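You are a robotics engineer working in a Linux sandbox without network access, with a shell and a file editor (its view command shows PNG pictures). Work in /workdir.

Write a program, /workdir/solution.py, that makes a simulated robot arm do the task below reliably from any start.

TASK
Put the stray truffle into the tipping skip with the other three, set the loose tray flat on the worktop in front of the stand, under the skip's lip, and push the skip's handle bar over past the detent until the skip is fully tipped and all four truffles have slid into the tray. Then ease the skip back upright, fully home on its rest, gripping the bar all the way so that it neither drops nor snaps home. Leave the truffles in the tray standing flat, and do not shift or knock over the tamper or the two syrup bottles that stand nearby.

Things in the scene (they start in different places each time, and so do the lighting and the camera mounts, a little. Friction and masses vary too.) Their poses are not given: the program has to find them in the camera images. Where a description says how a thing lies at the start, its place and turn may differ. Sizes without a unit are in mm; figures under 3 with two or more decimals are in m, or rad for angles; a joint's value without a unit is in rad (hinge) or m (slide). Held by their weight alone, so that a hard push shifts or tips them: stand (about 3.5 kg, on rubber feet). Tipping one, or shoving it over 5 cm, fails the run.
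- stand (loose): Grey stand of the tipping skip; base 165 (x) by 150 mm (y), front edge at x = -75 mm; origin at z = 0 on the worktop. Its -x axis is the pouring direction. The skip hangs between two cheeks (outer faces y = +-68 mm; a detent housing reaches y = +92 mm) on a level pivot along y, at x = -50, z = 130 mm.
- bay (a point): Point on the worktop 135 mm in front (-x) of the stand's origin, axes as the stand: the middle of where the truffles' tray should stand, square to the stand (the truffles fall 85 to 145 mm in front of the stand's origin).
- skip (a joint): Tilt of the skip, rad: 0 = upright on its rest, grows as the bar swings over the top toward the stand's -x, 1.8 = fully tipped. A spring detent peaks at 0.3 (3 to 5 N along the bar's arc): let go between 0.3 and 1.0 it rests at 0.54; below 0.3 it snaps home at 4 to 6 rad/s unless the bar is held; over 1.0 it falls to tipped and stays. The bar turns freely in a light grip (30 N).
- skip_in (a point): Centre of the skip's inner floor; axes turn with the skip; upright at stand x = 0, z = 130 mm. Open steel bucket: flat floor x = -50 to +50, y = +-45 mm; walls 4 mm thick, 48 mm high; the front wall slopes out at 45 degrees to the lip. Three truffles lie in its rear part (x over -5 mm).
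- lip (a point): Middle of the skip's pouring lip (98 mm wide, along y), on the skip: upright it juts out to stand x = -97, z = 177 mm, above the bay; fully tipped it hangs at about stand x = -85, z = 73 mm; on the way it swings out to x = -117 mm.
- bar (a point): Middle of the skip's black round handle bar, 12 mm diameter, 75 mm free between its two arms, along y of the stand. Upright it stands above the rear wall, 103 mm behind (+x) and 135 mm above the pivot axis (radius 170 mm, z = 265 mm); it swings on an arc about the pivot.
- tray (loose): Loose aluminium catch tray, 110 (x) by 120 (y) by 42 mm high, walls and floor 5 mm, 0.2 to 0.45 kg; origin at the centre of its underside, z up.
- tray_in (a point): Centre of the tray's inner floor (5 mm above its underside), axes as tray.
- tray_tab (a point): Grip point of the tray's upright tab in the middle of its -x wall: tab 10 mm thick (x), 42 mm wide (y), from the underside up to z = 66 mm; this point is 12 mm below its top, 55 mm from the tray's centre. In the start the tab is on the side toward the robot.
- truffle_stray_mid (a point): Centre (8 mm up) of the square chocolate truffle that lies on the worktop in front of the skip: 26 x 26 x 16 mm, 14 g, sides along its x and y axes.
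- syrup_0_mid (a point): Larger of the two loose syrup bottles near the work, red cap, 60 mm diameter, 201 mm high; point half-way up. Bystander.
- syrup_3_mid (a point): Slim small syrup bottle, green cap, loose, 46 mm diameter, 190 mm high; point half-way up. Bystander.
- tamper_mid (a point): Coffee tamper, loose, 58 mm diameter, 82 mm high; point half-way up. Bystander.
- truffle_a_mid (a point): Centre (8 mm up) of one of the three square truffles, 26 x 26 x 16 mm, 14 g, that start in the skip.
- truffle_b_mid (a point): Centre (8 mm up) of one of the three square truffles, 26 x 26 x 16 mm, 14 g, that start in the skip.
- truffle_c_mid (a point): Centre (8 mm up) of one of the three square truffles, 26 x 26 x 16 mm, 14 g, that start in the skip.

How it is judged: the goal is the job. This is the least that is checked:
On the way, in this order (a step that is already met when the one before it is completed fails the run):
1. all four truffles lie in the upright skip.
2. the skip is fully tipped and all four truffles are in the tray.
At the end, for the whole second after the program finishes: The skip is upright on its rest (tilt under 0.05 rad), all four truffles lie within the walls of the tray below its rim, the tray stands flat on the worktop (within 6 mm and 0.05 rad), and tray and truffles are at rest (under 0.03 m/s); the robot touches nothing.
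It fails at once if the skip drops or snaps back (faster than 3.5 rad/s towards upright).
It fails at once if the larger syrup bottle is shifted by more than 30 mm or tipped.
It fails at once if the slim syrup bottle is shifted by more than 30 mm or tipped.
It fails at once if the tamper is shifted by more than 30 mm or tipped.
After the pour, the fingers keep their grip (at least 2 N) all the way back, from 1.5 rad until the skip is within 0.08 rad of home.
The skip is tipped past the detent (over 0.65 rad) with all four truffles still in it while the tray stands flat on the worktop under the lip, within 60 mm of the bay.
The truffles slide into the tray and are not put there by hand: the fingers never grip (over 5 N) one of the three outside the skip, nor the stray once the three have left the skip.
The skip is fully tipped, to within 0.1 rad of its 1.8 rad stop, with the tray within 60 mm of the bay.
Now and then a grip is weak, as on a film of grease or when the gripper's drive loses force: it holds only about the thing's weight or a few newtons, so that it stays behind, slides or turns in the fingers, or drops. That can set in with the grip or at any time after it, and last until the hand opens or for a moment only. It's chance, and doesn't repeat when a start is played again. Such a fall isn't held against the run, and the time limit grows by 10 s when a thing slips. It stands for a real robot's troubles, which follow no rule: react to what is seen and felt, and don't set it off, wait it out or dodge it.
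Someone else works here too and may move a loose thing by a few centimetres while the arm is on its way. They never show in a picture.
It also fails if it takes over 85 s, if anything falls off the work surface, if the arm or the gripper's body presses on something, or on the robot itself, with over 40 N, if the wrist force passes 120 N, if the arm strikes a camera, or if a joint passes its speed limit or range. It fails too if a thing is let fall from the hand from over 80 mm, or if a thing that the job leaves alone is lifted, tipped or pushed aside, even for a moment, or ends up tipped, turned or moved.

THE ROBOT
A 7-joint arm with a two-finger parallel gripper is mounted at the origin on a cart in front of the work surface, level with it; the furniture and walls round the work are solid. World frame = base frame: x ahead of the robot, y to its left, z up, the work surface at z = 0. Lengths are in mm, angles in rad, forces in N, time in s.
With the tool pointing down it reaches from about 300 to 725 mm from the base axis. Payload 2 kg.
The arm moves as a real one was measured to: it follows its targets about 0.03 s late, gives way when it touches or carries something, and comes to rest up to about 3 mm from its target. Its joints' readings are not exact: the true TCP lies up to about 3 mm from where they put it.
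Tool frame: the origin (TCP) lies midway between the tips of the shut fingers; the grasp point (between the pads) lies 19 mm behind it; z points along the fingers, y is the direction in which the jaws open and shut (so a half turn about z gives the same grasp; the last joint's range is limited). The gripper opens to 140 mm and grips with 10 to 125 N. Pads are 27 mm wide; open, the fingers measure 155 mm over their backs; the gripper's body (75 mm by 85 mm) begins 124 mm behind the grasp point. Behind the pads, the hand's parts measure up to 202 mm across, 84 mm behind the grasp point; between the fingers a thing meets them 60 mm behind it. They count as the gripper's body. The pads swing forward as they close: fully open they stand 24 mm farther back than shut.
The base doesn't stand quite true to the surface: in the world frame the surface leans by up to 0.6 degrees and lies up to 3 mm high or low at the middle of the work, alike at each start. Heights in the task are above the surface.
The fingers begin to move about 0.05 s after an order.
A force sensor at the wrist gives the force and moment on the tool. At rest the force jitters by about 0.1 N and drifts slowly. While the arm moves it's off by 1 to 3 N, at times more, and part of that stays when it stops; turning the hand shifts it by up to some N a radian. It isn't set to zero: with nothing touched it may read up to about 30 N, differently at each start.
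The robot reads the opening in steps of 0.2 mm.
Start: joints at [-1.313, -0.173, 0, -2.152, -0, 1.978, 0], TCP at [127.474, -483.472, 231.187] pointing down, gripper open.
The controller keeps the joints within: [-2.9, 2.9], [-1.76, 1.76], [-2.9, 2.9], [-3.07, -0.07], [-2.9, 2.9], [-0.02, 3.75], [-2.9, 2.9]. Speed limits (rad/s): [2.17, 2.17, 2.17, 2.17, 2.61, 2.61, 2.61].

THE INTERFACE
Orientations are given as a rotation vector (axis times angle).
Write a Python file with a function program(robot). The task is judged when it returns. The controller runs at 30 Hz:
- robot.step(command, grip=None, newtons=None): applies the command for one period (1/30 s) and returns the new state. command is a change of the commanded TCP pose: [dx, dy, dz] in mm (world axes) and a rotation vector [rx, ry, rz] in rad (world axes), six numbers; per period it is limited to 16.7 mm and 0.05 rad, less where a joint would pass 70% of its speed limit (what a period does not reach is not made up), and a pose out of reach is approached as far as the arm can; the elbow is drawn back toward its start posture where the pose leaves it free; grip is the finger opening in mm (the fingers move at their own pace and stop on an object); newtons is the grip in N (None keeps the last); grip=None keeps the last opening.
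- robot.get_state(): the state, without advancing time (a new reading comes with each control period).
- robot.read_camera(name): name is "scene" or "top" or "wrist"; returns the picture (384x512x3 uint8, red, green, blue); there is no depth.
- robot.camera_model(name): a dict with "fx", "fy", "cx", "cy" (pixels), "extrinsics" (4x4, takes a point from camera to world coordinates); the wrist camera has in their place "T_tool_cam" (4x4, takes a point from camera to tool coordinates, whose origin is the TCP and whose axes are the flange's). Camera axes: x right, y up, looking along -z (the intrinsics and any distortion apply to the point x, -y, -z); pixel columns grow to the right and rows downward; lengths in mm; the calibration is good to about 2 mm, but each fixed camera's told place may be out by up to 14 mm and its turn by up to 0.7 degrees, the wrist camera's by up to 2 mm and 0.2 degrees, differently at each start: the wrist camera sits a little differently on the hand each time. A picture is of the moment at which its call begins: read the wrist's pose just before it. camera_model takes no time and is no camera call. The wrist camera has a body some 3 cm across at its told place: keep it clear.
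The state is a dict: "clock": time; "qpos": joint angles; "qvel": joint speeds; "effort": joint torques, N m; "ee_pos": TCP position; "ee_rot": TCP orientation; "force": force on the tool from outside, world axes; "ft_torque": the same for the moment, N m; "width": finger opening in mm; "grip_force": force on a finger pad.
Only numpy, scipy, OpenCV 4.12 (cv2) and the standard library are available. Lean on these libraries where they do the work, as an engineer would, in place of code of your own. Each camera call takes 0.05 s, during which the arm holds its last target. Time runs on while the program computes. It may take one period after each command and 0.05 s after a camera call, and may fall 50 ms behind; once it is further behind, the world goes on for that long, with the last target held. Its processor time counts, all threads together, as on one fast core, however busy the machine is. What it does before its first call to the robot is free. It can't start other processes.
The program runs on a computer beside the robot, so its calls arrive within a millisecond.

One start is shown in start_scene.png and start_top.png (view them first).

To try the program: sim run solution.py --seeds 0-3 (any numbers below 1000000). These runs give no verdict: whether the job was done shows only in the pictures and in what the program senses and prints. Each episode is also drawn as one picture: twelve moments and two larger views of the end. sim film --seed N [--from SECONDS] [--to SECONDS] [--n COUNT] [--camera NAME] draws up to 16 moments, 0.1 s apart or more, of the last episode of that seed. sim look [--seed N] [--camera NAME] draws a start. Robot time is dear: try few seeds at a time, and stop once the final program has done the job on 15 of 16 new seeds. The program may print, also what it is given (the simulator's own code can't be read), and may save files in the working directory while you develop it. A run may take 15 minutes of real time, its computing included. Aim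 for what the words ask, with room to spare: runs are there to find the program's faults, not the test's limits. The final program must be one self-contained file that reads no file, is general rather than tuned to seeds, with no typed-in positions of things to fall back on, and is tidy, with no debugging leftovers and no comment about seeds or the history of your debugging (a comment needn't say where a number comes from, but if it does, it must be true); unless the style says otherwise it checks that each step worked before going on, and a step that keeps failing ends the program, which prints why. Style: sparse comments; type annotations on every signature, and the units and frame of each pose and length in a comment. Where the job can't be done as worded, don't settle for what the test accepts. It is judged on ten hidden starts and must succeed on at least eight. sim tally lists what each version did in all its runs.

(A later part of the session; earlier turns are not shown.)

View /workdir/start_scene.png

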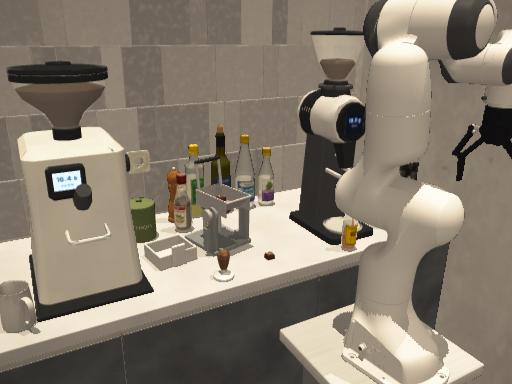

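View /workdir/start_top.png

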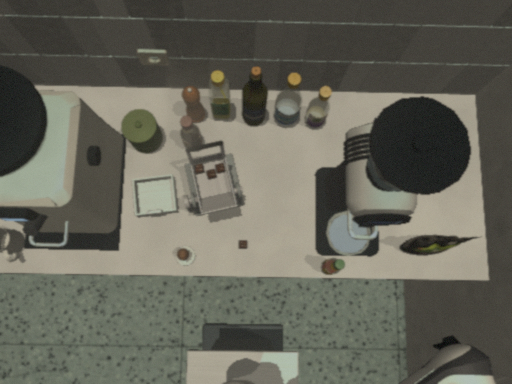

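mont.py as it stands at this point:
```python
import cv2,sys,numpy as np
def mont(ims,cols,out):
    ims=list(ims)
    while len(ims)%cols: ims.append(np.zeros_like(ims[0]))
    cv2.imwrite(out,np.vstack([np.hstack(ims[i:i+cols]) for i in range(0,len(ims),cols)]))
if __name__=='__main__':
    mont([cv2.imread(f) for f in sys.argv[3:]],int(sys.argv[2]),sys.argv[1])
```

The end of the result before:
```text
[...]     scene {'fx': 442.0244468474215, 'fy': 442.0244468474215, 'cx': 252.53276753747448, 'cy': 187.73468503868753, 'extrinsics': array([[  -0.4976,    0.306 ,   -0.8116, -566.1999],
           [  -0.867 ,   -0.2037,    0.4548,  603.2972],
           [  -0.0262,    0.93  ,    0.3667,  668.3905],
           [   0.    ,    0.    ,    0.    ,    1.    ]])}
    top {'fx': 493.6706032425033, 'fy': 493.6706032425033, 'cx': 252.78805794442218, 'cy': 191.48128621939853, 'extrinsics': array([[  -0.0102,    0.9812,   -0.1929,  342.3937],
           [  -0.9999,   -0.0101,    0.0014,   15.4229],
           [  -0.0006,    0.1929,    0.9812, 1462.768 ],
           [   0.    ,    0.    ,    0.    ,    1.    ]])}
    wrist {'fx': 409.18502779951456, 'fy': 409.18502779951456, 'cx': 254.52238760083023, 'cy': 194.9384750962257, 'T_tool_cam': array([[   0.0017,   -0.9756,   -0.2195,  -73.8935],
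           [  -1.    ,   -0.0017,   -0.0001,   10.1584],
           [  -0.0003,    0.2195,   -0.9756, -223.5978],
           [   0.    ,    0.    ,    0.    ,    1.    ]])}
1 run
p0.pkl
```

```bash
cd /workdir; cat > g.py <<'E'
import pickle,numpy as np,cv2
np.set_printoptions(precision=1,suppress=True)
d=pickle.load(open('d/p0.pkl','rb'))
def ray(n,u,v):
    m=d[n][0];T=m['extrinsics'];r=T[:3,:3]@np.array([(u-m['cx'])/m['fx'],-(v-m['cy'])/m['fy'],-1]);return T[:3,3],r/np.linalg.norm(r)
def pl(n,u,v,z=0):
    o,r=ray(n,u,v);return o+r*(z-o[2])/r[2]
for nm,u,v,z in[('Rbase',330,168,0),('Rbase',330,256,0),('Lbase',132,255,0),('Lbase',132,135,0),('edge',256,281,0),('back',256,91,0),('hop',440,138,600),('hopedge',390,138,600),('head',372,215,400),('head',402,224,400),('bottle',362,267,0),('wine',265,115,0),('winetop',267,72,300),('tamper',197,268,0),('truffle',249,247,8),('Ltop',78,100,450),('Ltop',76,205,450)]:print(nm,pl('top',u,v,z))
cv2.imwrite('m1.png',np.hstack([cv2.resize(d[n][1][...,::-1],None,fx=2,fy=2,interpolation=cv2.INTER_CUBIC) for n in('scene','top')]))
E
python3 g.py
```

View /workdir/m1.png

```text
Rbase [ 700.4 -222.7    0. ]
Rbase [ 434.  -211.9    0. ]
Lbase [442.9 371.1   0. ]
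Lbase [811.6 384.7   0. ]
edge [363.8   6.7   0. ]
back [951.9  -0.    0. ]
hop [ 607.6 -327.4  600. ]
hopedge [ 608.5 -236.4  600. ]
head [ 496.5 -244.6  400. ]
head [ 476.2 -308.4  400. ]
bottle [ 401.  -304.4    0. ]
wine [872.2 -27.1   0. ]
winetop [877.4 -25.1 300. ]
tamper [403.  179.2   0. ]
truffle [462.2  26.2   8. ]
Ltop [747.7 391.3 450. ]
Ltop [516.6 382.  450. ]
```

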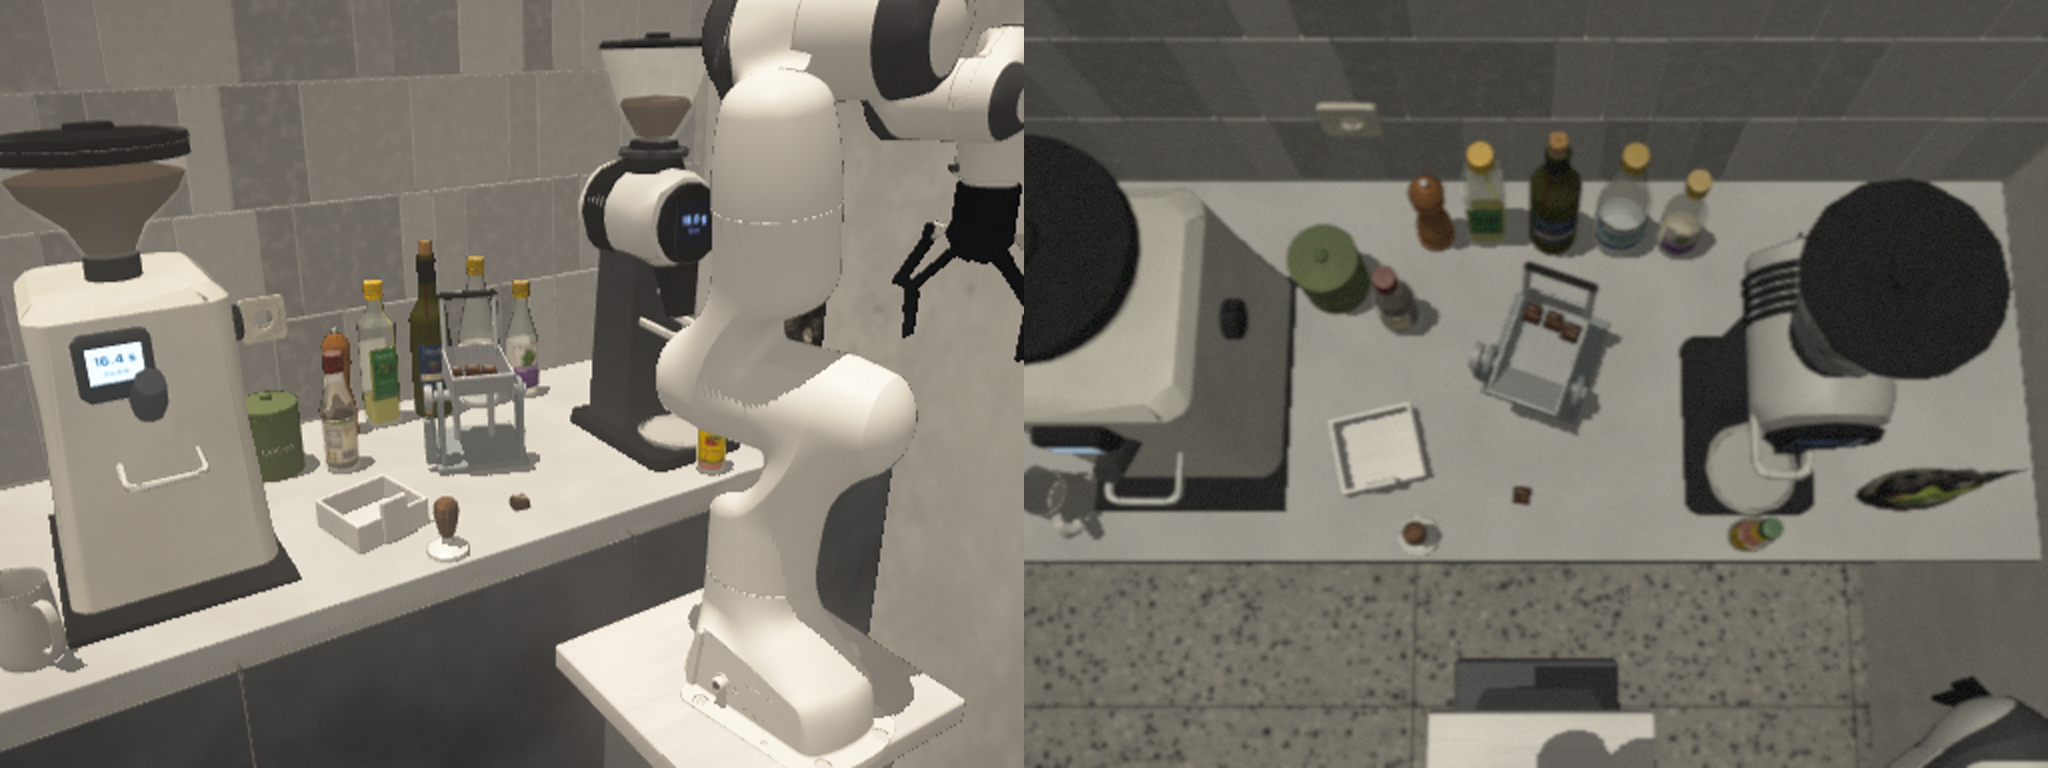

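```bash
cd /workdir; cat > p1.py <<'E'
import numpy as np,pickle,time,os
from scipy.spatial.transform import Rotation as Rot
def down(yaw,pitch=0): return Rot.from_euler('y',-pitch)*Rot.from_euler('z',yaw)*Rot.from_euler('x',np.pi)
def program(robot):
    np.set_printoptions(precision=2,suppress=True)
    s=robot.get_state();P=s['ee_pos'].copy();R=Rot.from_rotvec(s['ee_rot'])
    out=[]
    def snap(n='wrist'):
        s=robot.get_state();im=robot.read_camera(n);m=robot.camera_model(n)
        if n=='wrist':
            T=np.eye(4);T[:3,:3]=Rot.from_rotvec(s['ee_rot']).as_matrix();T[:3,3]=s['ee_pos'];T=T@m['T_tool_cam']
        else:T=m['extrinsics']
        out.append((n,im,T,[m[k] for k in('fx','fy','cx','cy')]))
    def go(p,r,polar=False):
        nonlocal P,R
        p=np.array(p,float);p0=P.copy();r0=R;rv=(r*R.inv()).as_rotvec()
        n=int(30*max(np.linalg.norm(p-P)/230,np.linalg.norm(rv)/.7,.6))
        for i in range(1,n+1):
            t=i/n;a=t*t*(3-2*t);q=p0+a*(p-p0);rr=Rot.from_rotvec(rv*a)*r0
            robot.step(np.r_[q-P,(rr*R.inv()).as_rotvec()]);P=q;R=rr
        for i in range(10):
            s=robot.step(np.zeros(6))
            if i in(2,5,9):print('  ',s['ee_pos']-P,(Rot.from_rotvec(s['ee_rot'])*R.inv()).as_rotvec()*100)
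        print(s['clock'],s['qpos'],s['force'])
    snap('top');snap('scene')
    go([290,-200,350],down(-.6))
    go([500,90,380],down(0));snap()
    go([500,90,250],down(0));snap()
    go([620,50,330],down(0));snap()
    go([560,90,340],down(1.57));snap()
    go([500,220,200],down(1.57));snap()
    pickle.dump(out,open(f'd/v{len([f for f in os.listdir("d") if f[0]=="v"])}.pkl','wb'))
E
sim run p1.py --seeds 0; python3 -c "
import pickle,cv2;from mont import mont
o=pickle.load(open('d/v0.pkl','rb'))
mont([cv2.resize(v[1][...,::-1],None,fx=1.5,fy=1.5,interpolation=2) for v in o[2:]],3,'m1.png')"
```

View /workdir/m1.png

```text
seed 0: ran (11.02 s)
  peaks (forces smoothed over 0.04 s; joint_speed as a share of its limit): {'wrist_N': 3.64, 'joint_speed': 0.74}
  printed:
       [ 1.13 -0.02  0.39] [-0.26 -0.2  -0.03]
       [-0.27 -1.34  0.44] [-0.12 -0.25 -0.09]
       [ 0.04 -0.41  0.19] [-0.07 -0.1  -0.  ]
    1.9333 [-0.85 -0.65  0.17 -2.26  0.1   1.61 -0.12] [  3.33   7.02 -11.68]
       [ 1.11  0.05 -0.48] [ 0.14 -0.16 -0.02]
       [ 0.92 -1.1   0.09] [ 0.24 -0.18 -0.1 ]
       [ 0.51 -0.5   0.48] [ 0.18 -0.24  0.01]
    3.8 [-0.26 -0.17  0.4  -1.75  0.07  1.6   0.12] [  2.59   6.55 -11.65]
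       [ 0.29 -0.73 -3.33] [ 0.15 -0.1  -0.  ]
       [ 1.37 -0.4   0.56] [ 0.26 -0.37 -0.  ]
       [ 0.12 -0.65  0.29] [ 0.18 -0.08 -0.  ]
    4.7833 [-0.13 -0.17  0.29 -2.09  0.05  1.93  0.14] [  2.35   6.37 -11.89]
       [ 2.31 -1.3   0.04] [ 0.42  0.03 -0.21]
       [-0.39  0.34 -0.53] [0.12 0.24 0.1 ]
       [-0.13 -1.18  0.09] [-0.11  0.02 -0.15]
    5.8 [-0.08  0.21  0.19 -1.44 -0.04  1.64  0.1 ] [  2.86   6.42 -11.61]
       [ 0.92 -1.55  0.11] [-0.19  0.   -0.22]
       [ 0.95 -1.64  0.09] [-0.18 -0.   -0.25]
       [ 0.93 -1.49  0.08] [-0.19  0.   -0.22]
    8.4167 [ 0.03  0.02  0.13 -1.65 -0.    1.67 -1.41] [  3.14   5.39 -11.51]
       [ 0.05  0.59 -1.69] [ 0.26 -0.11 -0.19]
       [ 2.04 -1.48  0.03] [ 0.36 -0.33 -0.33]
       [ 0.87 -0.18 -0.1 ] [ 0.3  -0.17 -0.01]
    9.6667 [ 0.23 -0.01  0.18 -2.05  0.01  2.04 -1.16] [  2.76   5.35 -11.36]
seed 0 drawn, picture: /workdir/pics/film_2_0.png
1 run
```

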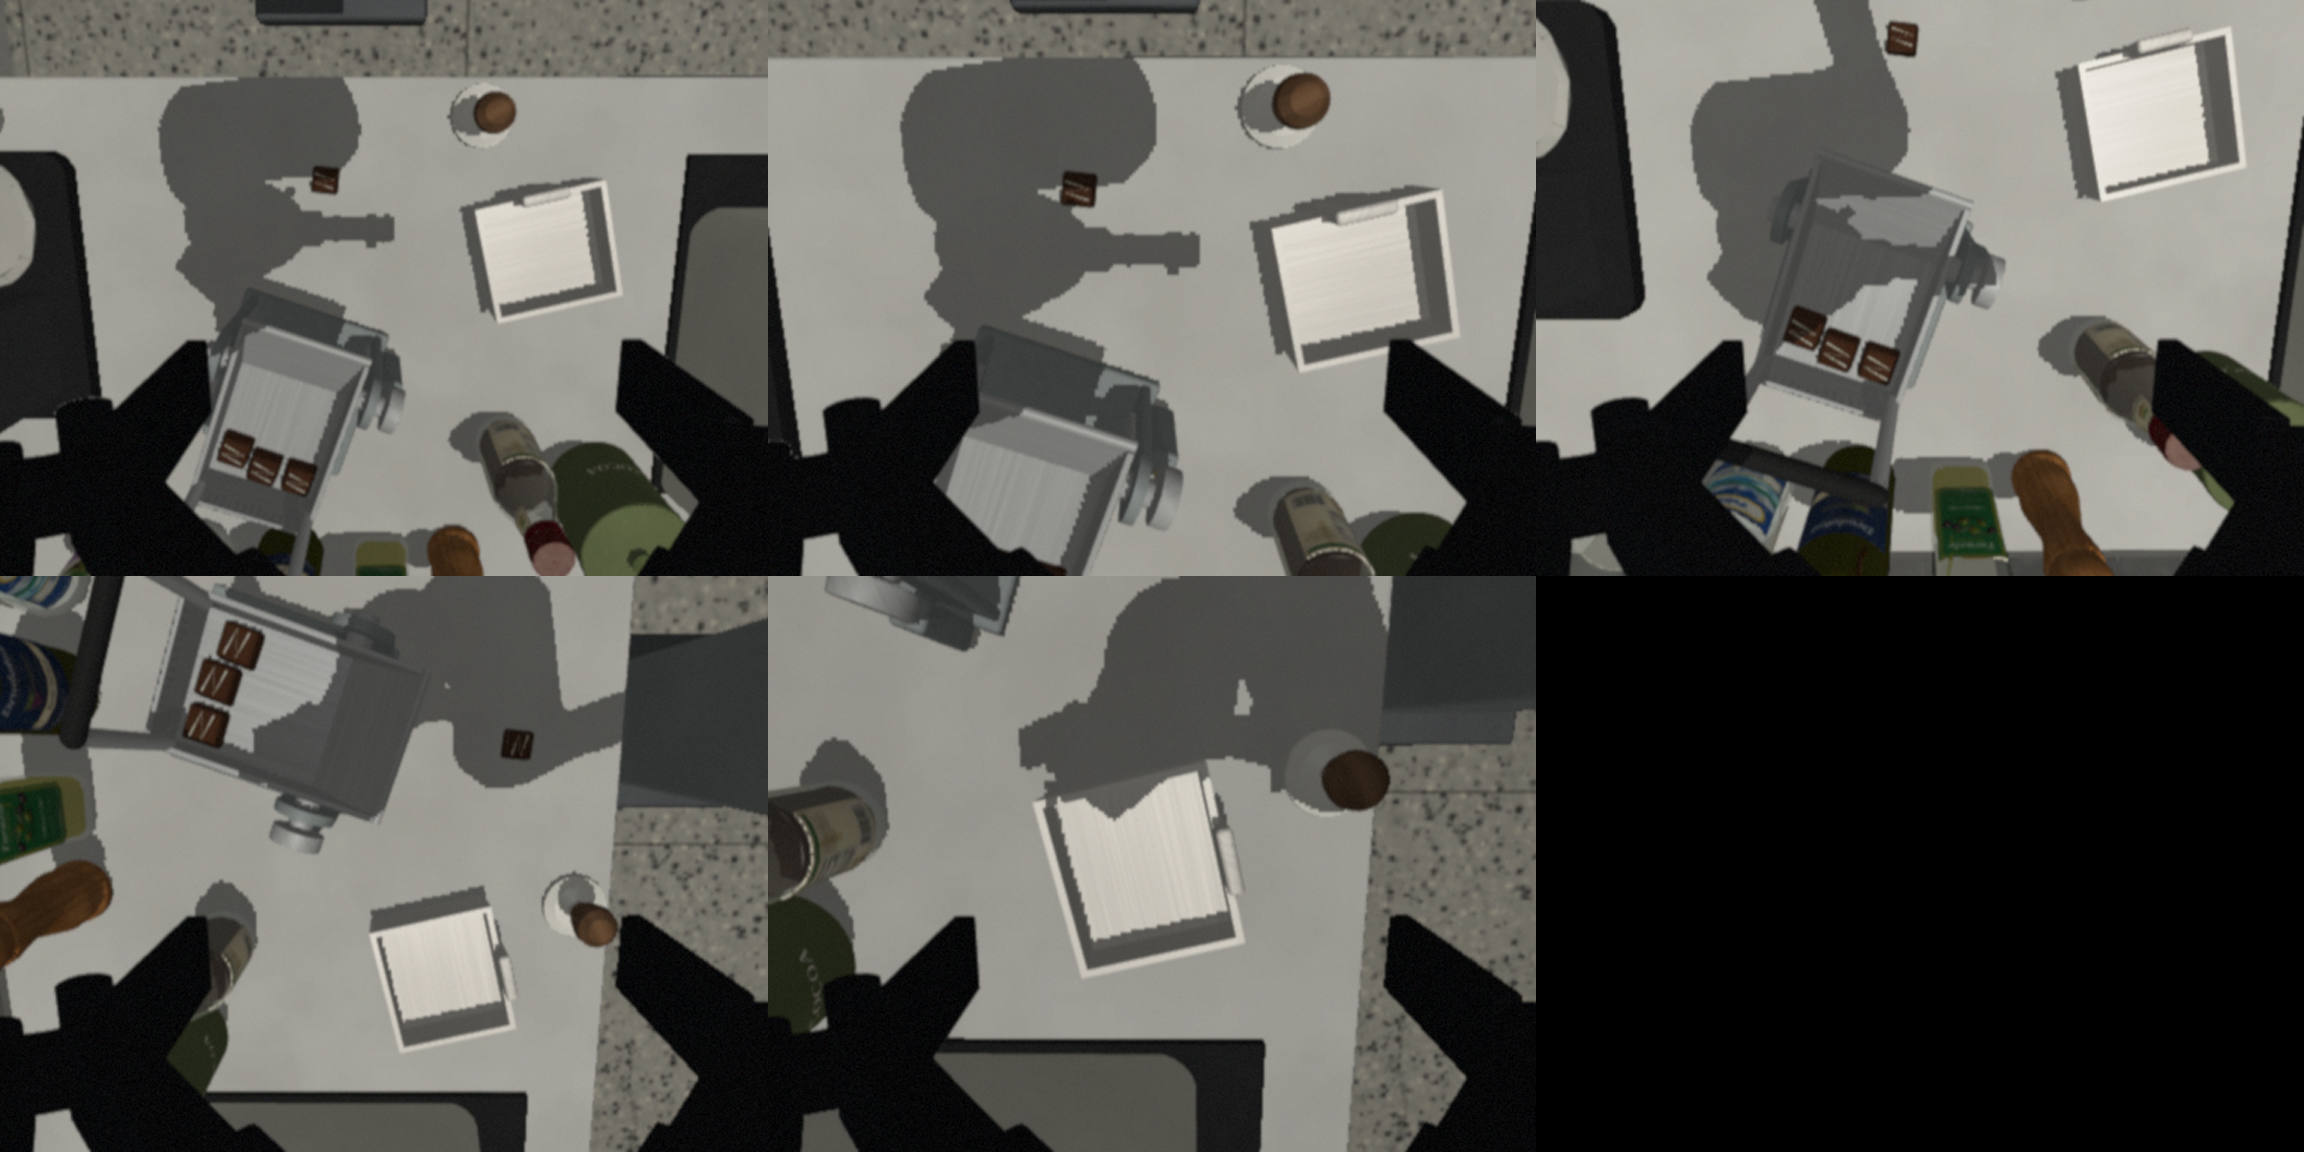

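```bash
cd /workdir; cat > vis.py <<'E'
"""Load the tipping skip, set the tray under its lip, pour, and ease the skip home.

Units: mm, rad, N, s. Frames: world (robot base) unless a comment names another.
A Pose is [x, y, z (mm), yaw (rad)] of a thing's own frame in the world frame.
"""
from __future__ import annotations

from itertools import product
from typing import Any, Callable

import cv2
import numpy as np
from scipy.spatial.transform import Rotation

Array = np.ndarray
Pose = np.ndarray


class Failure(Exception):
    """A step that cannot be completed."""


# ---------------------------------------------------------------- geometry

def turned(points: Array, yaw: Array | float) -> Array:
    # points: (..., 3) mm, any frame; turned by yaw (rad) about its z.
    x, y, z = np.moveaxis(np.asarray(points, float), -1, 0)
    c, s = np.cos(yaw), np.sin(yaw)
    return np.stack(np.broadcast_arrays(c * x - s * y, s * x + c * y, z), -1)


def to_world(pose: Pose, points: Array) -> Array:
    # points: mm, the thing's frame -> mm, world.
    return turned(points, pose[..., 3]) + pose[..., :3]


def to_local(pose: Pose, points: Array) -> Array:
    # points: mm, world -> mm, the thing's frame.
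    return turned(points - pose[..., :3], -pose[..., 3])


def wrap(angle: float, period: float = 2 * np.pi) -> float:
    return (angle + period / 2) % period - period / 2


def unit(vectors: Array) -> Array:
    return vectors / (np.linalg.norm(vectors, axis=-1, keepdims=True) + 1e-9)


def rectangle(x0: float, x1: float, half_y: float, z: float) -> Array:
    # Closed level outline; mm, the thing's frame.
    return np.array([(x0, -half_y, z), (x1, -half_y, z), (x1, half_y, z), (x0, half_y, z), (x0, -half_y, z)], float)


def sample(lines: list[Array], spacing: float) -> tuple[Array, Array]:
    # Points every `spacing` mm along polylines, and their directions; frame as given.
    points, directions = [], []
    for line in lines:
        line = np.asarray(line, float)
        for a, b in zip(line, line[1:]):
            n = max(1, round(np.linalg.norm(b - a) / spacing))
            points.append(a + np.outer((np.arange(n) + 0.5) / n, b - a))
            directions.append(np.tile(unit(b - a), (n, 1)))
    return np.vstack(points), np.vstack(directions)


class Shape:
    """Edges of a thing and the boxes that can hide them; mm, the thing's frame."""

    def __init__(self, rim: list[Array], edges: list[Array], boxes: list[tuple], spacing: float) -> None:
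        self.rim = sample(rim, 2.0)
        self.points, self.directions = sample(rim + edges, spacing)
        self.boxes = np.array(boxes, float).reshape(-1, 3, 2) + [0.3, -0.3]

    def seen_from(self, eye: Array) -> tuple[Array, Array]:
        # eye: mm, the thing's frame.
        start = self.points[:, None, :, None]
        t = (self.boxes - start) / (eye[:, None] - start + 1e-9)
        hidden = (np.maximum(t.min(3).max(2), 0) < t.max(3).min(2)).any(1)
        return self.points[~hidden], self.directions[~hidden]


SKIP = Shape(
    rim=[rectangle(-97, 50, 45, 178), rectangle(-100, 54, 49, 178)],
    edges=[rectangle(-50, 50, 45, 130)]
    + [np.array([(-50, y, 130), (-97, y, 177)]) for y in (-45, 45)]
    + [np.array([(x, -37, 265), (x, 37, 265)]) for x in (47, 59)],
    boxes=[(-75, 54, 45, 49, 126, 178), (-75, 54, -49, -45, 126, 178), (50, 54, -49, 49, 126, 178)],
    spacing=5.0)
TRAY = Shape(
    rim=[rectangle(-50, 50, 55, 42), rectangle(-55, 55, 60, 42)],
    edges=[rectangle(-50, 50, 55, 5), rectangle(-55, 55, 60, 0), rectangle(-60, -50, 21, 66)],
    boxes=[(-55, 55, 55, 60, 0, 42), (-55, 55, -60, -55, 0, 42), (50, 55, -60, 60, 0, 42),
           (-55, -50, -60, 60, 0, 42), (-55, 55, -60, 60, 0, 5), (-60, -50, -21, 21, 0, 66)],
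    spacing=5.0)
TRUFFLE = Shape(
    rim=[rectangle(-13, 13, 13, 15)], edges=[rectangle(-13, 13, 13, 0)],
    boxes=[(-13, 13, -13, 13, 0, 15)], spacing=2.5)


# ---------------------------------------------------------------- vision

def edge_field(log_grey: Array) -> Array:
    """Image gradients, scaled to about unit length on edges, in light and shadow alike."""
    gradient = np.dstack([cv2.Scharr(log_grey, cv2.CV_32F, *d, scale=1 / 32) for d in ((1, 0), (0, 1))])
    size = np.hypot(gradient[..., 0], gradient[..., 1])
    return gradient / (cv2.dilate(size, np.ones((3, 3))) + 0.012)[..., None]


class View:
    """One wrist picture with its camera's place (mm, world) and axes."""

    def __init__(self, image: Array, model: dict, state: dict) -> None:
        tool = Rotation.from_rotvec(state["ee_rot"]).as_matrix()
        mount = np.asarray(model["T_tool_cam"])
        self.eye = state["ee_pos"] + tool @ mount[:3, 3]
        intrinsics = np.array([[model["fx"], 0, model["cx"]], [0, model["fy"], model["cy"]], [0, 0, 1]])
        self.matrix = intrinsics @ (tool @ mount[:3, :3] * [1, -1, -1]).T
        self.image = cv2.GaussianBlur(image.astype(np.float32), (0, 0), 0.6)
        self.log_grey = np.log(self.image.mean(2) + 20)
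        self.edges = edge_field(self.log_grey)

    def project(self, points: Array) -> Array:
        # points: mm, world -> pixels.
        p = (points - self.eye) @ self.matrix.T
        return p[..., :2] / p[..., 2:]

    def on_plane(self, pixels: Array, z: float) -> Array:
        # pixels -> mm, world, on the level plane at height z (mm).
        rays = np.insert(np.asarray(pixels, float), 2, 1, axis=-1) @ np.linalg.inv(self.matrix).T
        return self.eye + rays * (z - self.eye[2]) / rays[..., 2:]

    def match(self, poses: Array, points: Array, directions: Array) -> Array:
        """How well (0 to 1) edges (mm, the thing's frame) match the picture at each of some nearby Poses."""
        middle = poses.mean(0)
        along = unit(self.project(to_world(middle, points + directions)) - self.project(to_world(middle, points)))
        pixels = self.project(to_world(poses[:, None], points)).astype(np.float32)
        g = cv2.remap(self.edges, pixels, None, cv2.INTER_CUBIC)
        across = np.abs(g[..., 0] * along[:, 1] - g[..., 1] * along[:, 0])
        askew = np.abs(g[..., 0] * along[:, 0] + g[..., 1] * along[:, 1])
        return (np.maximum(across - askew, 0) ** 2).mean(1)

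    def fit(self, shape: Shape, pose: Pose) -> tuple[Pose, float]:
        """Refine a Pose that is good to a few mm; also return its match."""
        points, directions = shape.seen_from(to_local(pose, self.eye))
        radius = np.ptp(points[:, 0]) / 2  # mm
        wide = np.array(list(product(range(-3, 4), range(-3, 4), [0], range(-2, 3)))) / [1, 1, 1, radius]
        near = np.array(list(product(range(-1, 2), range(-1, 2), [0], range(-1, 2)))) / [1, 1, 1, radius]
        for steps in (1.7 * wide, near, 0.6 * near, 0.4 * near, 0.2 * near):
            scores = self.match(pose + steps, points, directions)
            pose = pose + steps[scores.argmax()]
        return pose, float(scores.max())

    def search(self, shape: Shape, around: Pose, reach: float, swing: float) -> tuple[Pose, float]:
        """Best Pose, and its match, within `reach` (mm) and `swing` (rad) of `around`."""
        cell, pad = 2.0, 60  # mm per cell of a plan view at rim height; template half-size in cells
        points, directions = shape.rim
        span = int(reach / cell)
        corner = around[:3] + [-(span + pad) * cell, -(span + pad) * cell, points[0, 2]]  # mm, world
        homography = self.matrix @ np.column_stack([(cell, 0, 0), (0, cell, 0), corner - self.eye])
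        plan = cv2.warpPerspective(self.log_grey, homography, (2 * (span + pad) + 1,) * 2,
                                   flags=cv2.INTER_LINEAR | cv2.WARP_INVERSE_MAP, borderValue=np.nan)
        g = np.nan_to_num(edge_field(plan))
        field = np.dstack([g[..., 0] ** 2 - g[..., 1] ** 2, 2 * g[..., 0] * g[..., 1]])
        peaks = []
        for yaw in around[3] + np.arange(-swing, swing + 0.01, 0.05):
            cells = np.rint(turned(points, yaw) / cell).astype(int) + pad
            dx, dy, _ = turned(directions, yaw).T
            template = np.zeros((2 * pad + 1, 2 * pad + 1, 2), np.float32)
            template[cells[:, 1], cells[:, 0]] = np.column_stack([dy * dy - dx * dx, -2 * dx * dy])
            response = cv2.matchTemplate(field, template, cv2.TM_CCORR)
            for _ in range(4):
                _, value, _, (i, j) = cv2.minMaxLoc(response)
                peaks.append((value, np.r_[around[:3] + [(i - span) * cell, (j - span) * cell, 0], yaw]))
                cv2.circle(response, (i, j), 3, 0, -1)
        starts: list[Pose] = []
        for _, pose in sorted(peaks, key=lambda peak: -peak[0]):
            if len(starts) < 8 and all(np.abs((pose - other) * [1, 1, 0, 70]).max() > 5 for other in starts):
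                starts.append(pose)
        return max((self.fit(shape, pose) for pose in starts), key=lambda found: found[1])

    def brown_patches(self) -> list[Array]:
        """Outlines (pixels) of chocolate- and wood-coloured patches."""
        redness = np.log((self.image[..., 0] + 6) / (self.image[..., 1] + 6))
        tint = np.median(redness[self.log_grey > np.median(self.log_grey)])
        mask = (cv2.GaussianBlur(redness, (0, 0), 1.0) > tint + 0.16).astype(np.uint8)
        mask = cv2.morphologyEx(mask, cv2.MORPH_CLOSE, np.ones((5, 5)))
        outlines, _ = cv2.findContours(mask, cv2.RETR_EXTERNAL, cv2.CHAIN_APPROX_NONE)
        return [o[:, 0] for o in outlines if cv2.contourArea(o) > 60]
E
cat > t1.py <<'E'
from vis import *
import pickle,time
from mont import mont
np.set_printoptions(precision=2,suppress=True)
cv2.setNumThreads(1)
def draw(im,v,sh,pose,k=2,col=(0,0,255)):
    p,_=sh.seen_from(to_local(pose,v.eye))
    for u in v.project(to_world(pose,p)): cv2.circle(im,tuple(np.rint(((u+.5)*k-.5)*4).astype(int).tolist()),3,col,-1,cv2.LINE_AA,2)
ims=[]
for n,im,T,K in pickle.load(open('d/v0.pkl','rb'))[2:]:
    v=View(im,dict(zip(('fx','fy','cx','cy'),K),T_tool_cam=T),dict(ee_pos=np.zeros(3),ee_rot=np.zeros(3)))
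    o=cv2.resize(im[...,::-1],None,fx=2,fy=2,interpolation=2)
    for sh in(SKIP,TRAY):
        t=time.time();p,s=v.search(sh,np.array([580,100,0,0.]),240,.7);print(p,round(s,2),round(time.time()-t,2),[round(v.fit(sh,p+[0,0,z,0])[1],2) for z in(-9,-6,-3,0,3,6,9)]);draw(o,v,sh,p)
    for b in v.brown_patches():
        w=v.on_plane(b,10)[:,:2].astype(np.float32);r=cv2.minAreaRect(w)
        p,s=v.fit(TRUFFLE,np.r_[r[0],0,np.radians(r[2])])
        cv2.polylines(o,[b*2],True,(0,255,0))
        if r[0][0]<600:print('    ',np.array(r[0]),np.array(r[1]),p,round(s,2));draw(o,v,TRUFFLE,p)
    ims.append(o)
mont([ims[i] for i in(0,2,3,4)],2,'m1.png')
E
python3 t1.py
```

View /workdir/m1.png

```text
[652.7   -8.1    0.    -0.34] 0.42 0.83 [0.33, 0.33, 0.38, 0.42, 0.41, 0.36, 0.3]
[516.5  235.1    0.     0.23] 0.48 0.83 [0.41, 0.43, 0.46, 0.48, 0.48, 0.45, 0.42]
     [450.67  25.09] [22.91 21.26] [451.67  24.89   0.     1.46] 0.46
     [389.18 184.91] [33.66 34.93] [385.58 190.01   0.    -0.07] 0.22
[617.7    5.6    0.    -0.34] 0.14 0.86 [0.15, 0.13, 0.14, 0.14, 0.16, 0.16, 0.16]
[517.   235.7    0.     0.23] 0.45 0.74 [0.33, 0.37, 0.41, 0.45, 0.44, 0.38, 0.33]
     [451.45  26.34] [23.69 22.81] [452.25  25.74   0.     1.48] 0.42
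     [388.75 189.  ] [39.2  35.36] [394.65 184.1    0.     1.6 ] 0.23
[635.1  220.     0.    -0.01] 0.12 0.78 [0.13, 0.13, 0.12, 0.12, 0.12, 0.12, 0.12]
[516.2  235.4    0.     0.23] 0.5 0.71 [0.39, 0.41, 0.46, 0.5, 0.5, 0.47, 0.41]
     [451.57  25.45] [23.34 23.51] [452.57  24.65   0.     1.5 ] 0.45
[652.5   -7.5    0.    -0.34] 0.4 0.74 [0.28, 0.28, 0.34, 0.4, 0.41, 0.39, 0.35]
[515.6  236.6    0.     0.23] 0.46 0.6 [0.34, 0.38, 0.42, 0.46, 0.48, 0.47, 0.43]
     [371.45 193.36] [38.48 41.15] [377.95 187.86   0.     1.92] 0.17
     [451.3   26.03] [22.11 24.76] [452.4   25.63   0.     1.46] 0.46
[499.3  189.6    0.     0.23] 0.15 0.77 [0.16, 0.12, 0.15, 0.14, 0.14, 0.13, 0.12]
[516.7  235.6    0.     0.23] 0.47 0.74 [0.39, 0.41, 0.4, 0.48, 0.49, 0.41, 0.34]
     [373.6  178.93] [36.82 42.4 ] [369.2  173.63   0.     1.37] 0.16
```

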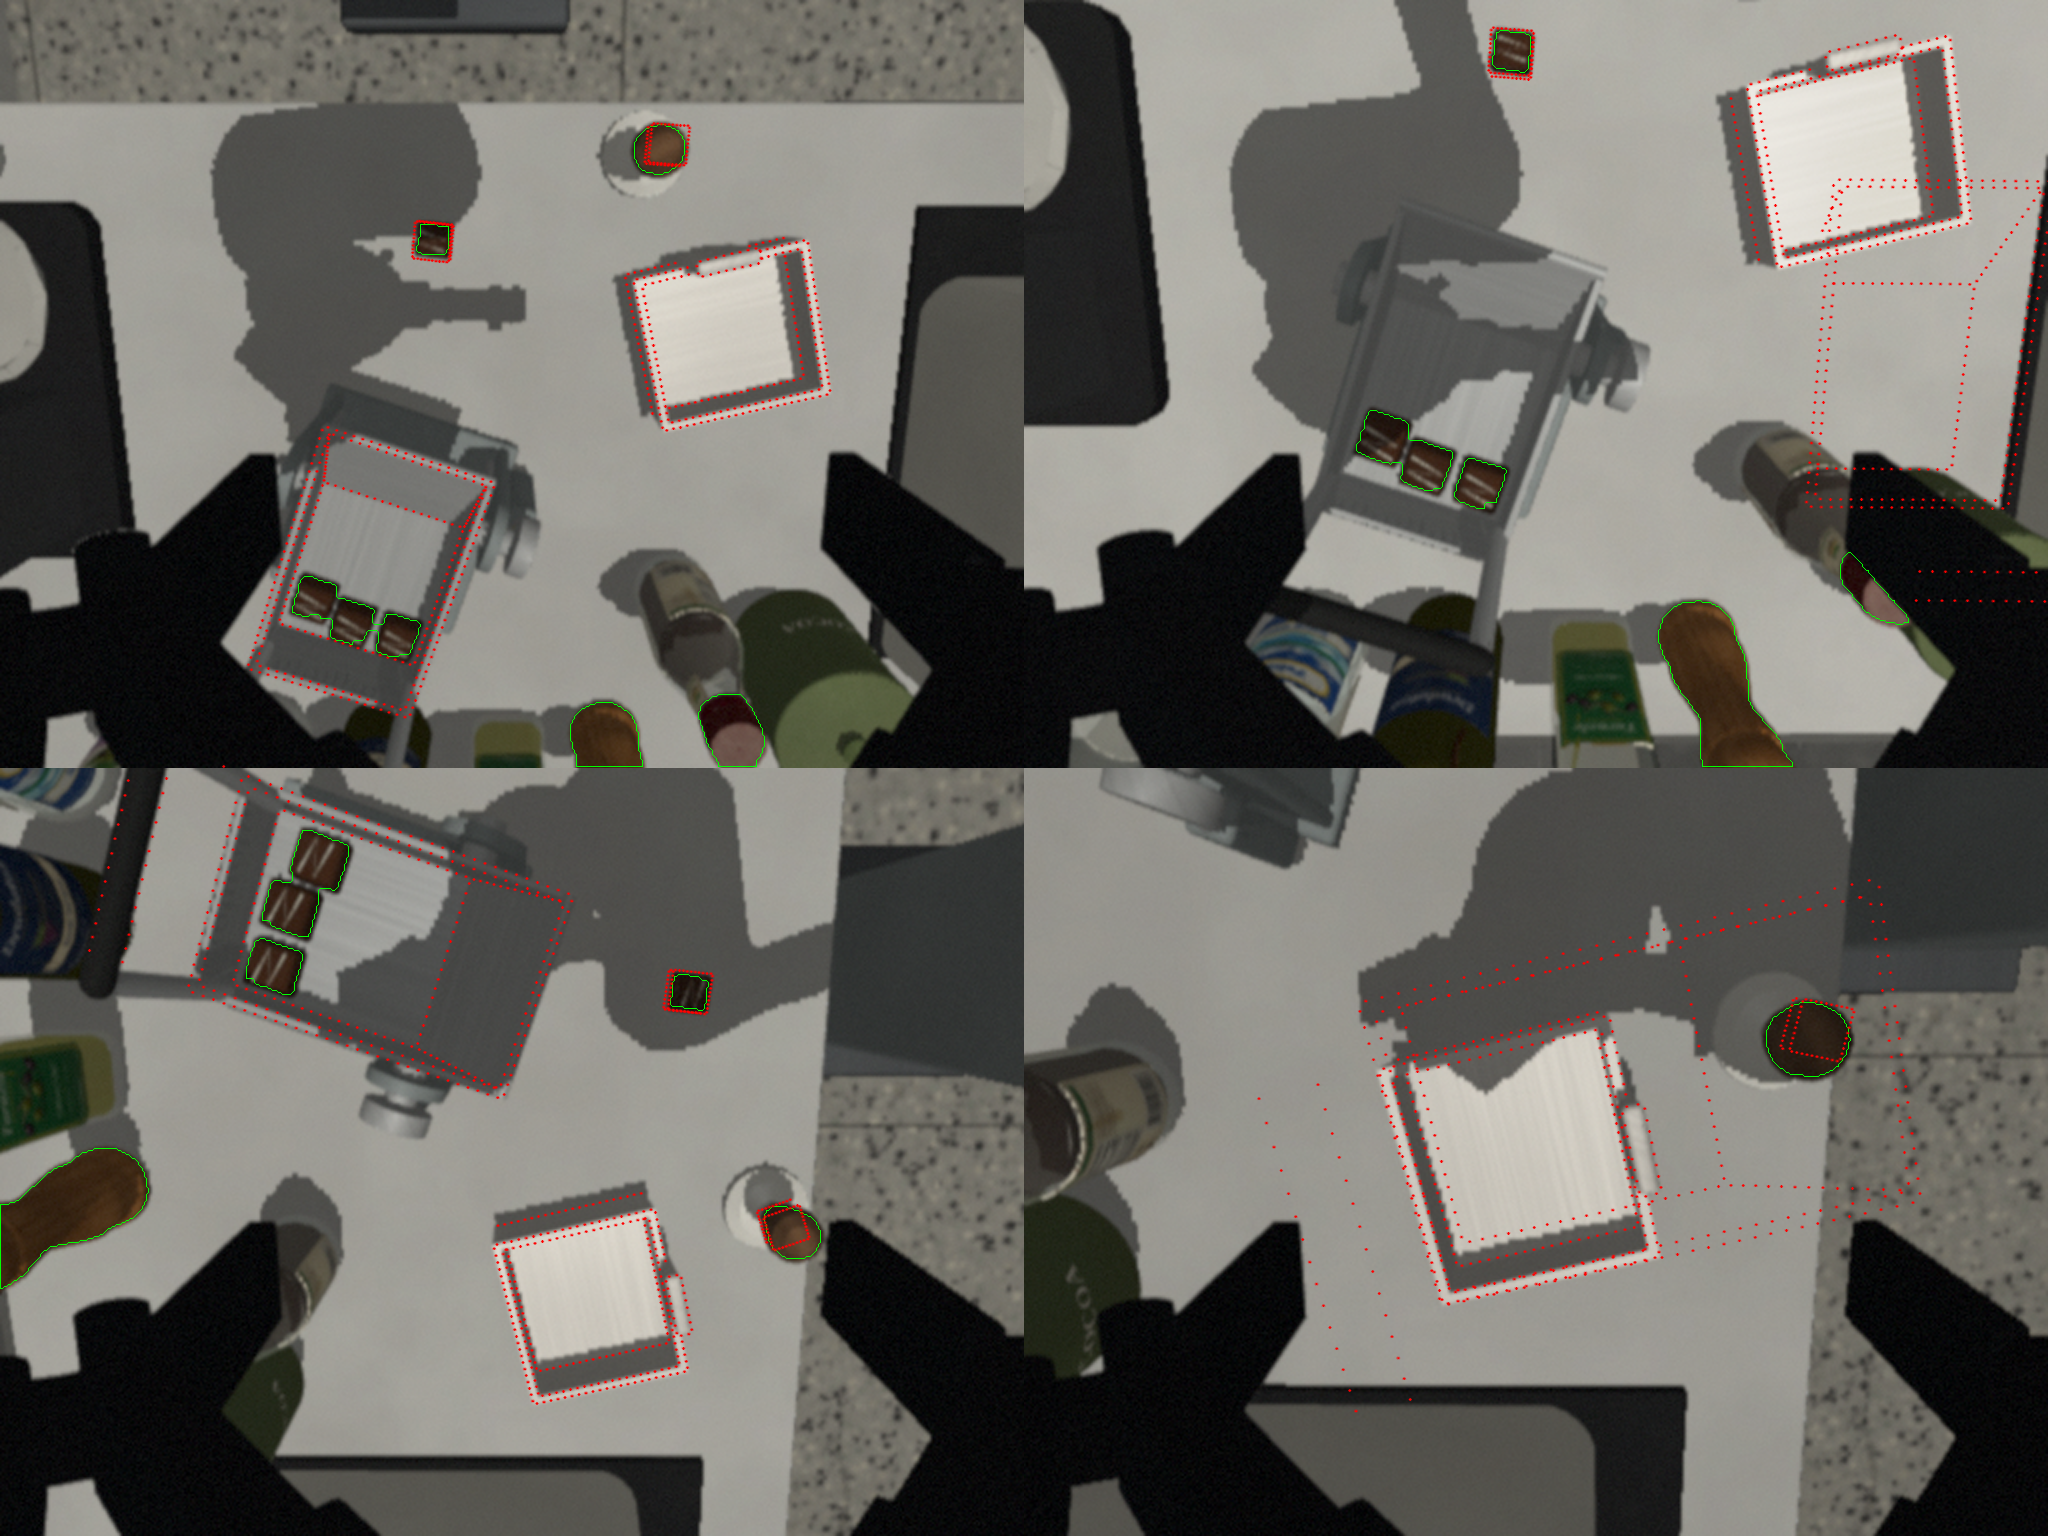

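```bash
cd /workdir; python3 - <<'E'
s=open('vis.py').read()
s=s.replace('''    def __init__(self, rim: list[Array], edges: list[Array], boxes: list[tuple], spacing: float) -> None:
        self.rim = sample(rim, 2.0)
        self.points, self.directions = sample(rim + edges, spacing)
''','''    def __init__(self, level: list[Array], other: list[Array], boxes: list[tuple], spacing: float) -> None:
        self.levels: dict[float, list[Array]] = {}
        for line in level:
            self.levels.setdefault(line[0, 2], []).extend(np.sort(ends, 0) for ends in zip(line, line[1:]))
        self.points, self.directions = sample(level + other, spacing)
''')
a=s.index('SKIP = Shape');b=s.index('# ---------------------------------------------------------------- vision')
s=s[:a]+'''# The upright skip is described in the stand's frame.
SKIP = Shape(
    level=[rectangle(-97, 50, 45, 178), rectangle(-100, 54, 49, 178), rectangle(-50, 50, 45, 130)]
    + [np.array([(x, -37, 265), (x, 37, 265)]) for x in (47, 59)],
    other=[np.array([(-50, y, 130), (-97, y, 177)]) for y in (-45, 45)],
    boxes=[(-75, 54, 45, 49, 126, 178), (-75, 54, -49, -45, 126, 178), (50, 54, -49, 49, 126, 178)],
    spacing=5.0)
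TRAY = Shape(
    level=[rectangle(-50, 50, 55, 42), rectangle(-55, 55, 60, 42), rectangle(-50, 50, 55, 5)],
    other=[rectangle(-55, 55, 60, 0), rectangle(-60, -50, 21, 66)],
    boxes=[(-55, 55, 55, 60, 0, 42), (-55, 55, -60, -55, 0, 42), (50, 55, -60, 60, 0, 42),
           (-55, -50, -60, 60, 0, 42), (-55, 55, -60, 60, 0, 5), (-60, -50, -21, 21, 0, 66)],
    spacing=5.0)
TRUFFLE = Shape(
    level=[rectangle(-13, 13, 13, 15)], other=[rectangle(-13, 13, 13, 0)],
    boxes=[(-13, 13, -13, 13, 0, 15)], spacing=2.5)


'''+s[b:]
a=s.index('    def search');b=s.index('        starts: list')
s=s[:a]+'''    def scan(self, shape: Shape, pose: Pose, span: int) -> Array:
        """Match of the level edges for shifts of up to `span` plan cells along the Pose's own x and y."""
        pad, n = 54, 2 * span + 1  # cells
        axes = turned(np.eye(3)[:2] * CELL, pose[3])
        response = np.zeros((n, n), np.float32)
        for z, edges in shape.levels.items():
            corner = to_world(pose, [-(span + pad) * CELL, -(span + pad) * CELL, z])
            plan = cv2.warpPerspective(self.log_grey, self.matrix @ np.column_stack([*axes, corner - self.eye]),
                                       (n + 2 * pad,) * 2, flags=cv2.INTER_LINEAR | cv2.WARP_INVERSE_MAP,
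                                       borderValue=np.nan)
            g = np.abs(cv2.patchNaNs(edge_field(plan), 0))
            lead = g[..., 1] - g[..., 0]
            sums = np.cumsum(np.maximum(lead, 0) ** 2, 1), np.cumsum(np.minimum(lead, 0) ** 2, 0)
            for ends in edges:
                (i0, j0), (i1, j1) = np.rint(ends[:, :2] / CELL).astype(int) + pad
                total = sums[int(i0 == i1)]
                response += total[j1:j1 + n, i1:i1 + n] - total[j0:j0 + n, i0:i0 + n]
        return response

    def search(self, shape: Shape, around: Pose, reach: float, swing: float) -> tuple[Pose, float]:
        """Best Pose, and its match, within `reach` (mm) and `swing` (rad) of `around`."""
        span = int(reach / CELL)
        peaks = []
        for turn in np.arange(-swing, swing + 0.01, 0.05):
            pose = around + [0, 0, 0, turn]
            response = self.scan(shape, pose, span)
            for _ in range(3):
                _, value, _, (i, j) = cv2.minMaxLoc(response)
                peaks.append((value, shifted(pose, (i - span) * CELL, (j - span) * CELL)))
                cv2.circle(response, (i, j), 3, 0, -1)
'''+s[b:].replace('len(starts) < 8','len(starts) < 4')
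s=s.replace('''def wrap(''','''def shifted(pose: Pose, x: float, y: float = 0.0, z: float = 0.0) -> Pose:
    # x, y, z: mm, the thing's frame.
    return np.r_[to_world(pose, [x, y, z]), pose[3]]


def wrap(''').replace('''Pose = np.ndarray
''','''Pose = np.ndarray

RATE = 30  # Hz
CELL = 2.0  # mm per cell of a plan view
#CONSTS
''').replace('0.012','0.007')
open('vis.py','w').write(s)
E
python3 t1.py
```

```text
[652.63  -7.92   0.    -0.34] 0.45 1.19 [0.35, 0.35, 0.41, 0.45, 0.44, 0.38, 0.32]
[516.55 235.13   0.     0.23] 0.51 0.89 [0.44, 0.47, 0.49, 0.51, 0.51, 0.49, 0.45]
     [450.67  25.09] [22.91 21.26] [451.67  24.89   0.     1.46] 0.48
     [389.18 184.91] [33.66 34.93] [385.58 190.21   0.    -0.08] 0.24
[483.32 214.25   0.     0.  ] 0.12 0.93 [0.11, 0.12, 0.12, 0.12, 0.11, 0.11, 0.11]
[517.07 235.73   0.     0.23] 0.49 0.66 [0.36, 0.4, 0.45, 0.49, 0.47, 0.41, 0.36]
     [451.45  26.34] [23.69 22.81] [452.25  25.74   0.     1.48] 0.43
     [388.75 189.  ] [39.2  35.36] [394.65 184.1    0.     1.6 ] 0.24
[619.8  219.9    0.    -0.02] 0.13 0.94 [0.13, 0.13, 0.12, 0.13, 0.13, 0.12, 0.12]
[516.15 235.43   0.     0.23] 0.54 0.68 [0.42, 0.44, 0.49, 0.54, 0.54, 0.51, 0.44]
     [451.57  25.45] [23.34 23.51] [452.57  24.65   0.     1.5 ] 0.46
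[652.45  -7.43   0.    -0.34] 0.44 1.22 [0.31, 0.31, 0.37, 0.44, 0.45, 0.42, 0.37]
[515.65 236.47   0.     0.23] 0.5 0.91 [0.37, 0.41, 0.46, 0.5, 0.52, 0.51, 0.47]
     [371.45 193.36] [38.48 41.15] [375.65 187.86   0.     1.64] 0.13
     [451.3   26.03] [22.11 24.76] [452.4   25.63   0.     1.46] 0.47
[454.04 127.79   0.    -0.03] 0.06 0.98 [0.07, 0.05, 0.06, 0.06, 0.06, 0.07, 0.06]
[516.75 235.63   0.     0.23] 0.52 0.67 [0.43, 0.44, 0.43, 0.52, 0.54, 0.45, 0.37]
     [373.6  178.93] [36.82 42.4 ] [369.2  173.63   0.     1.37] 0.18
```

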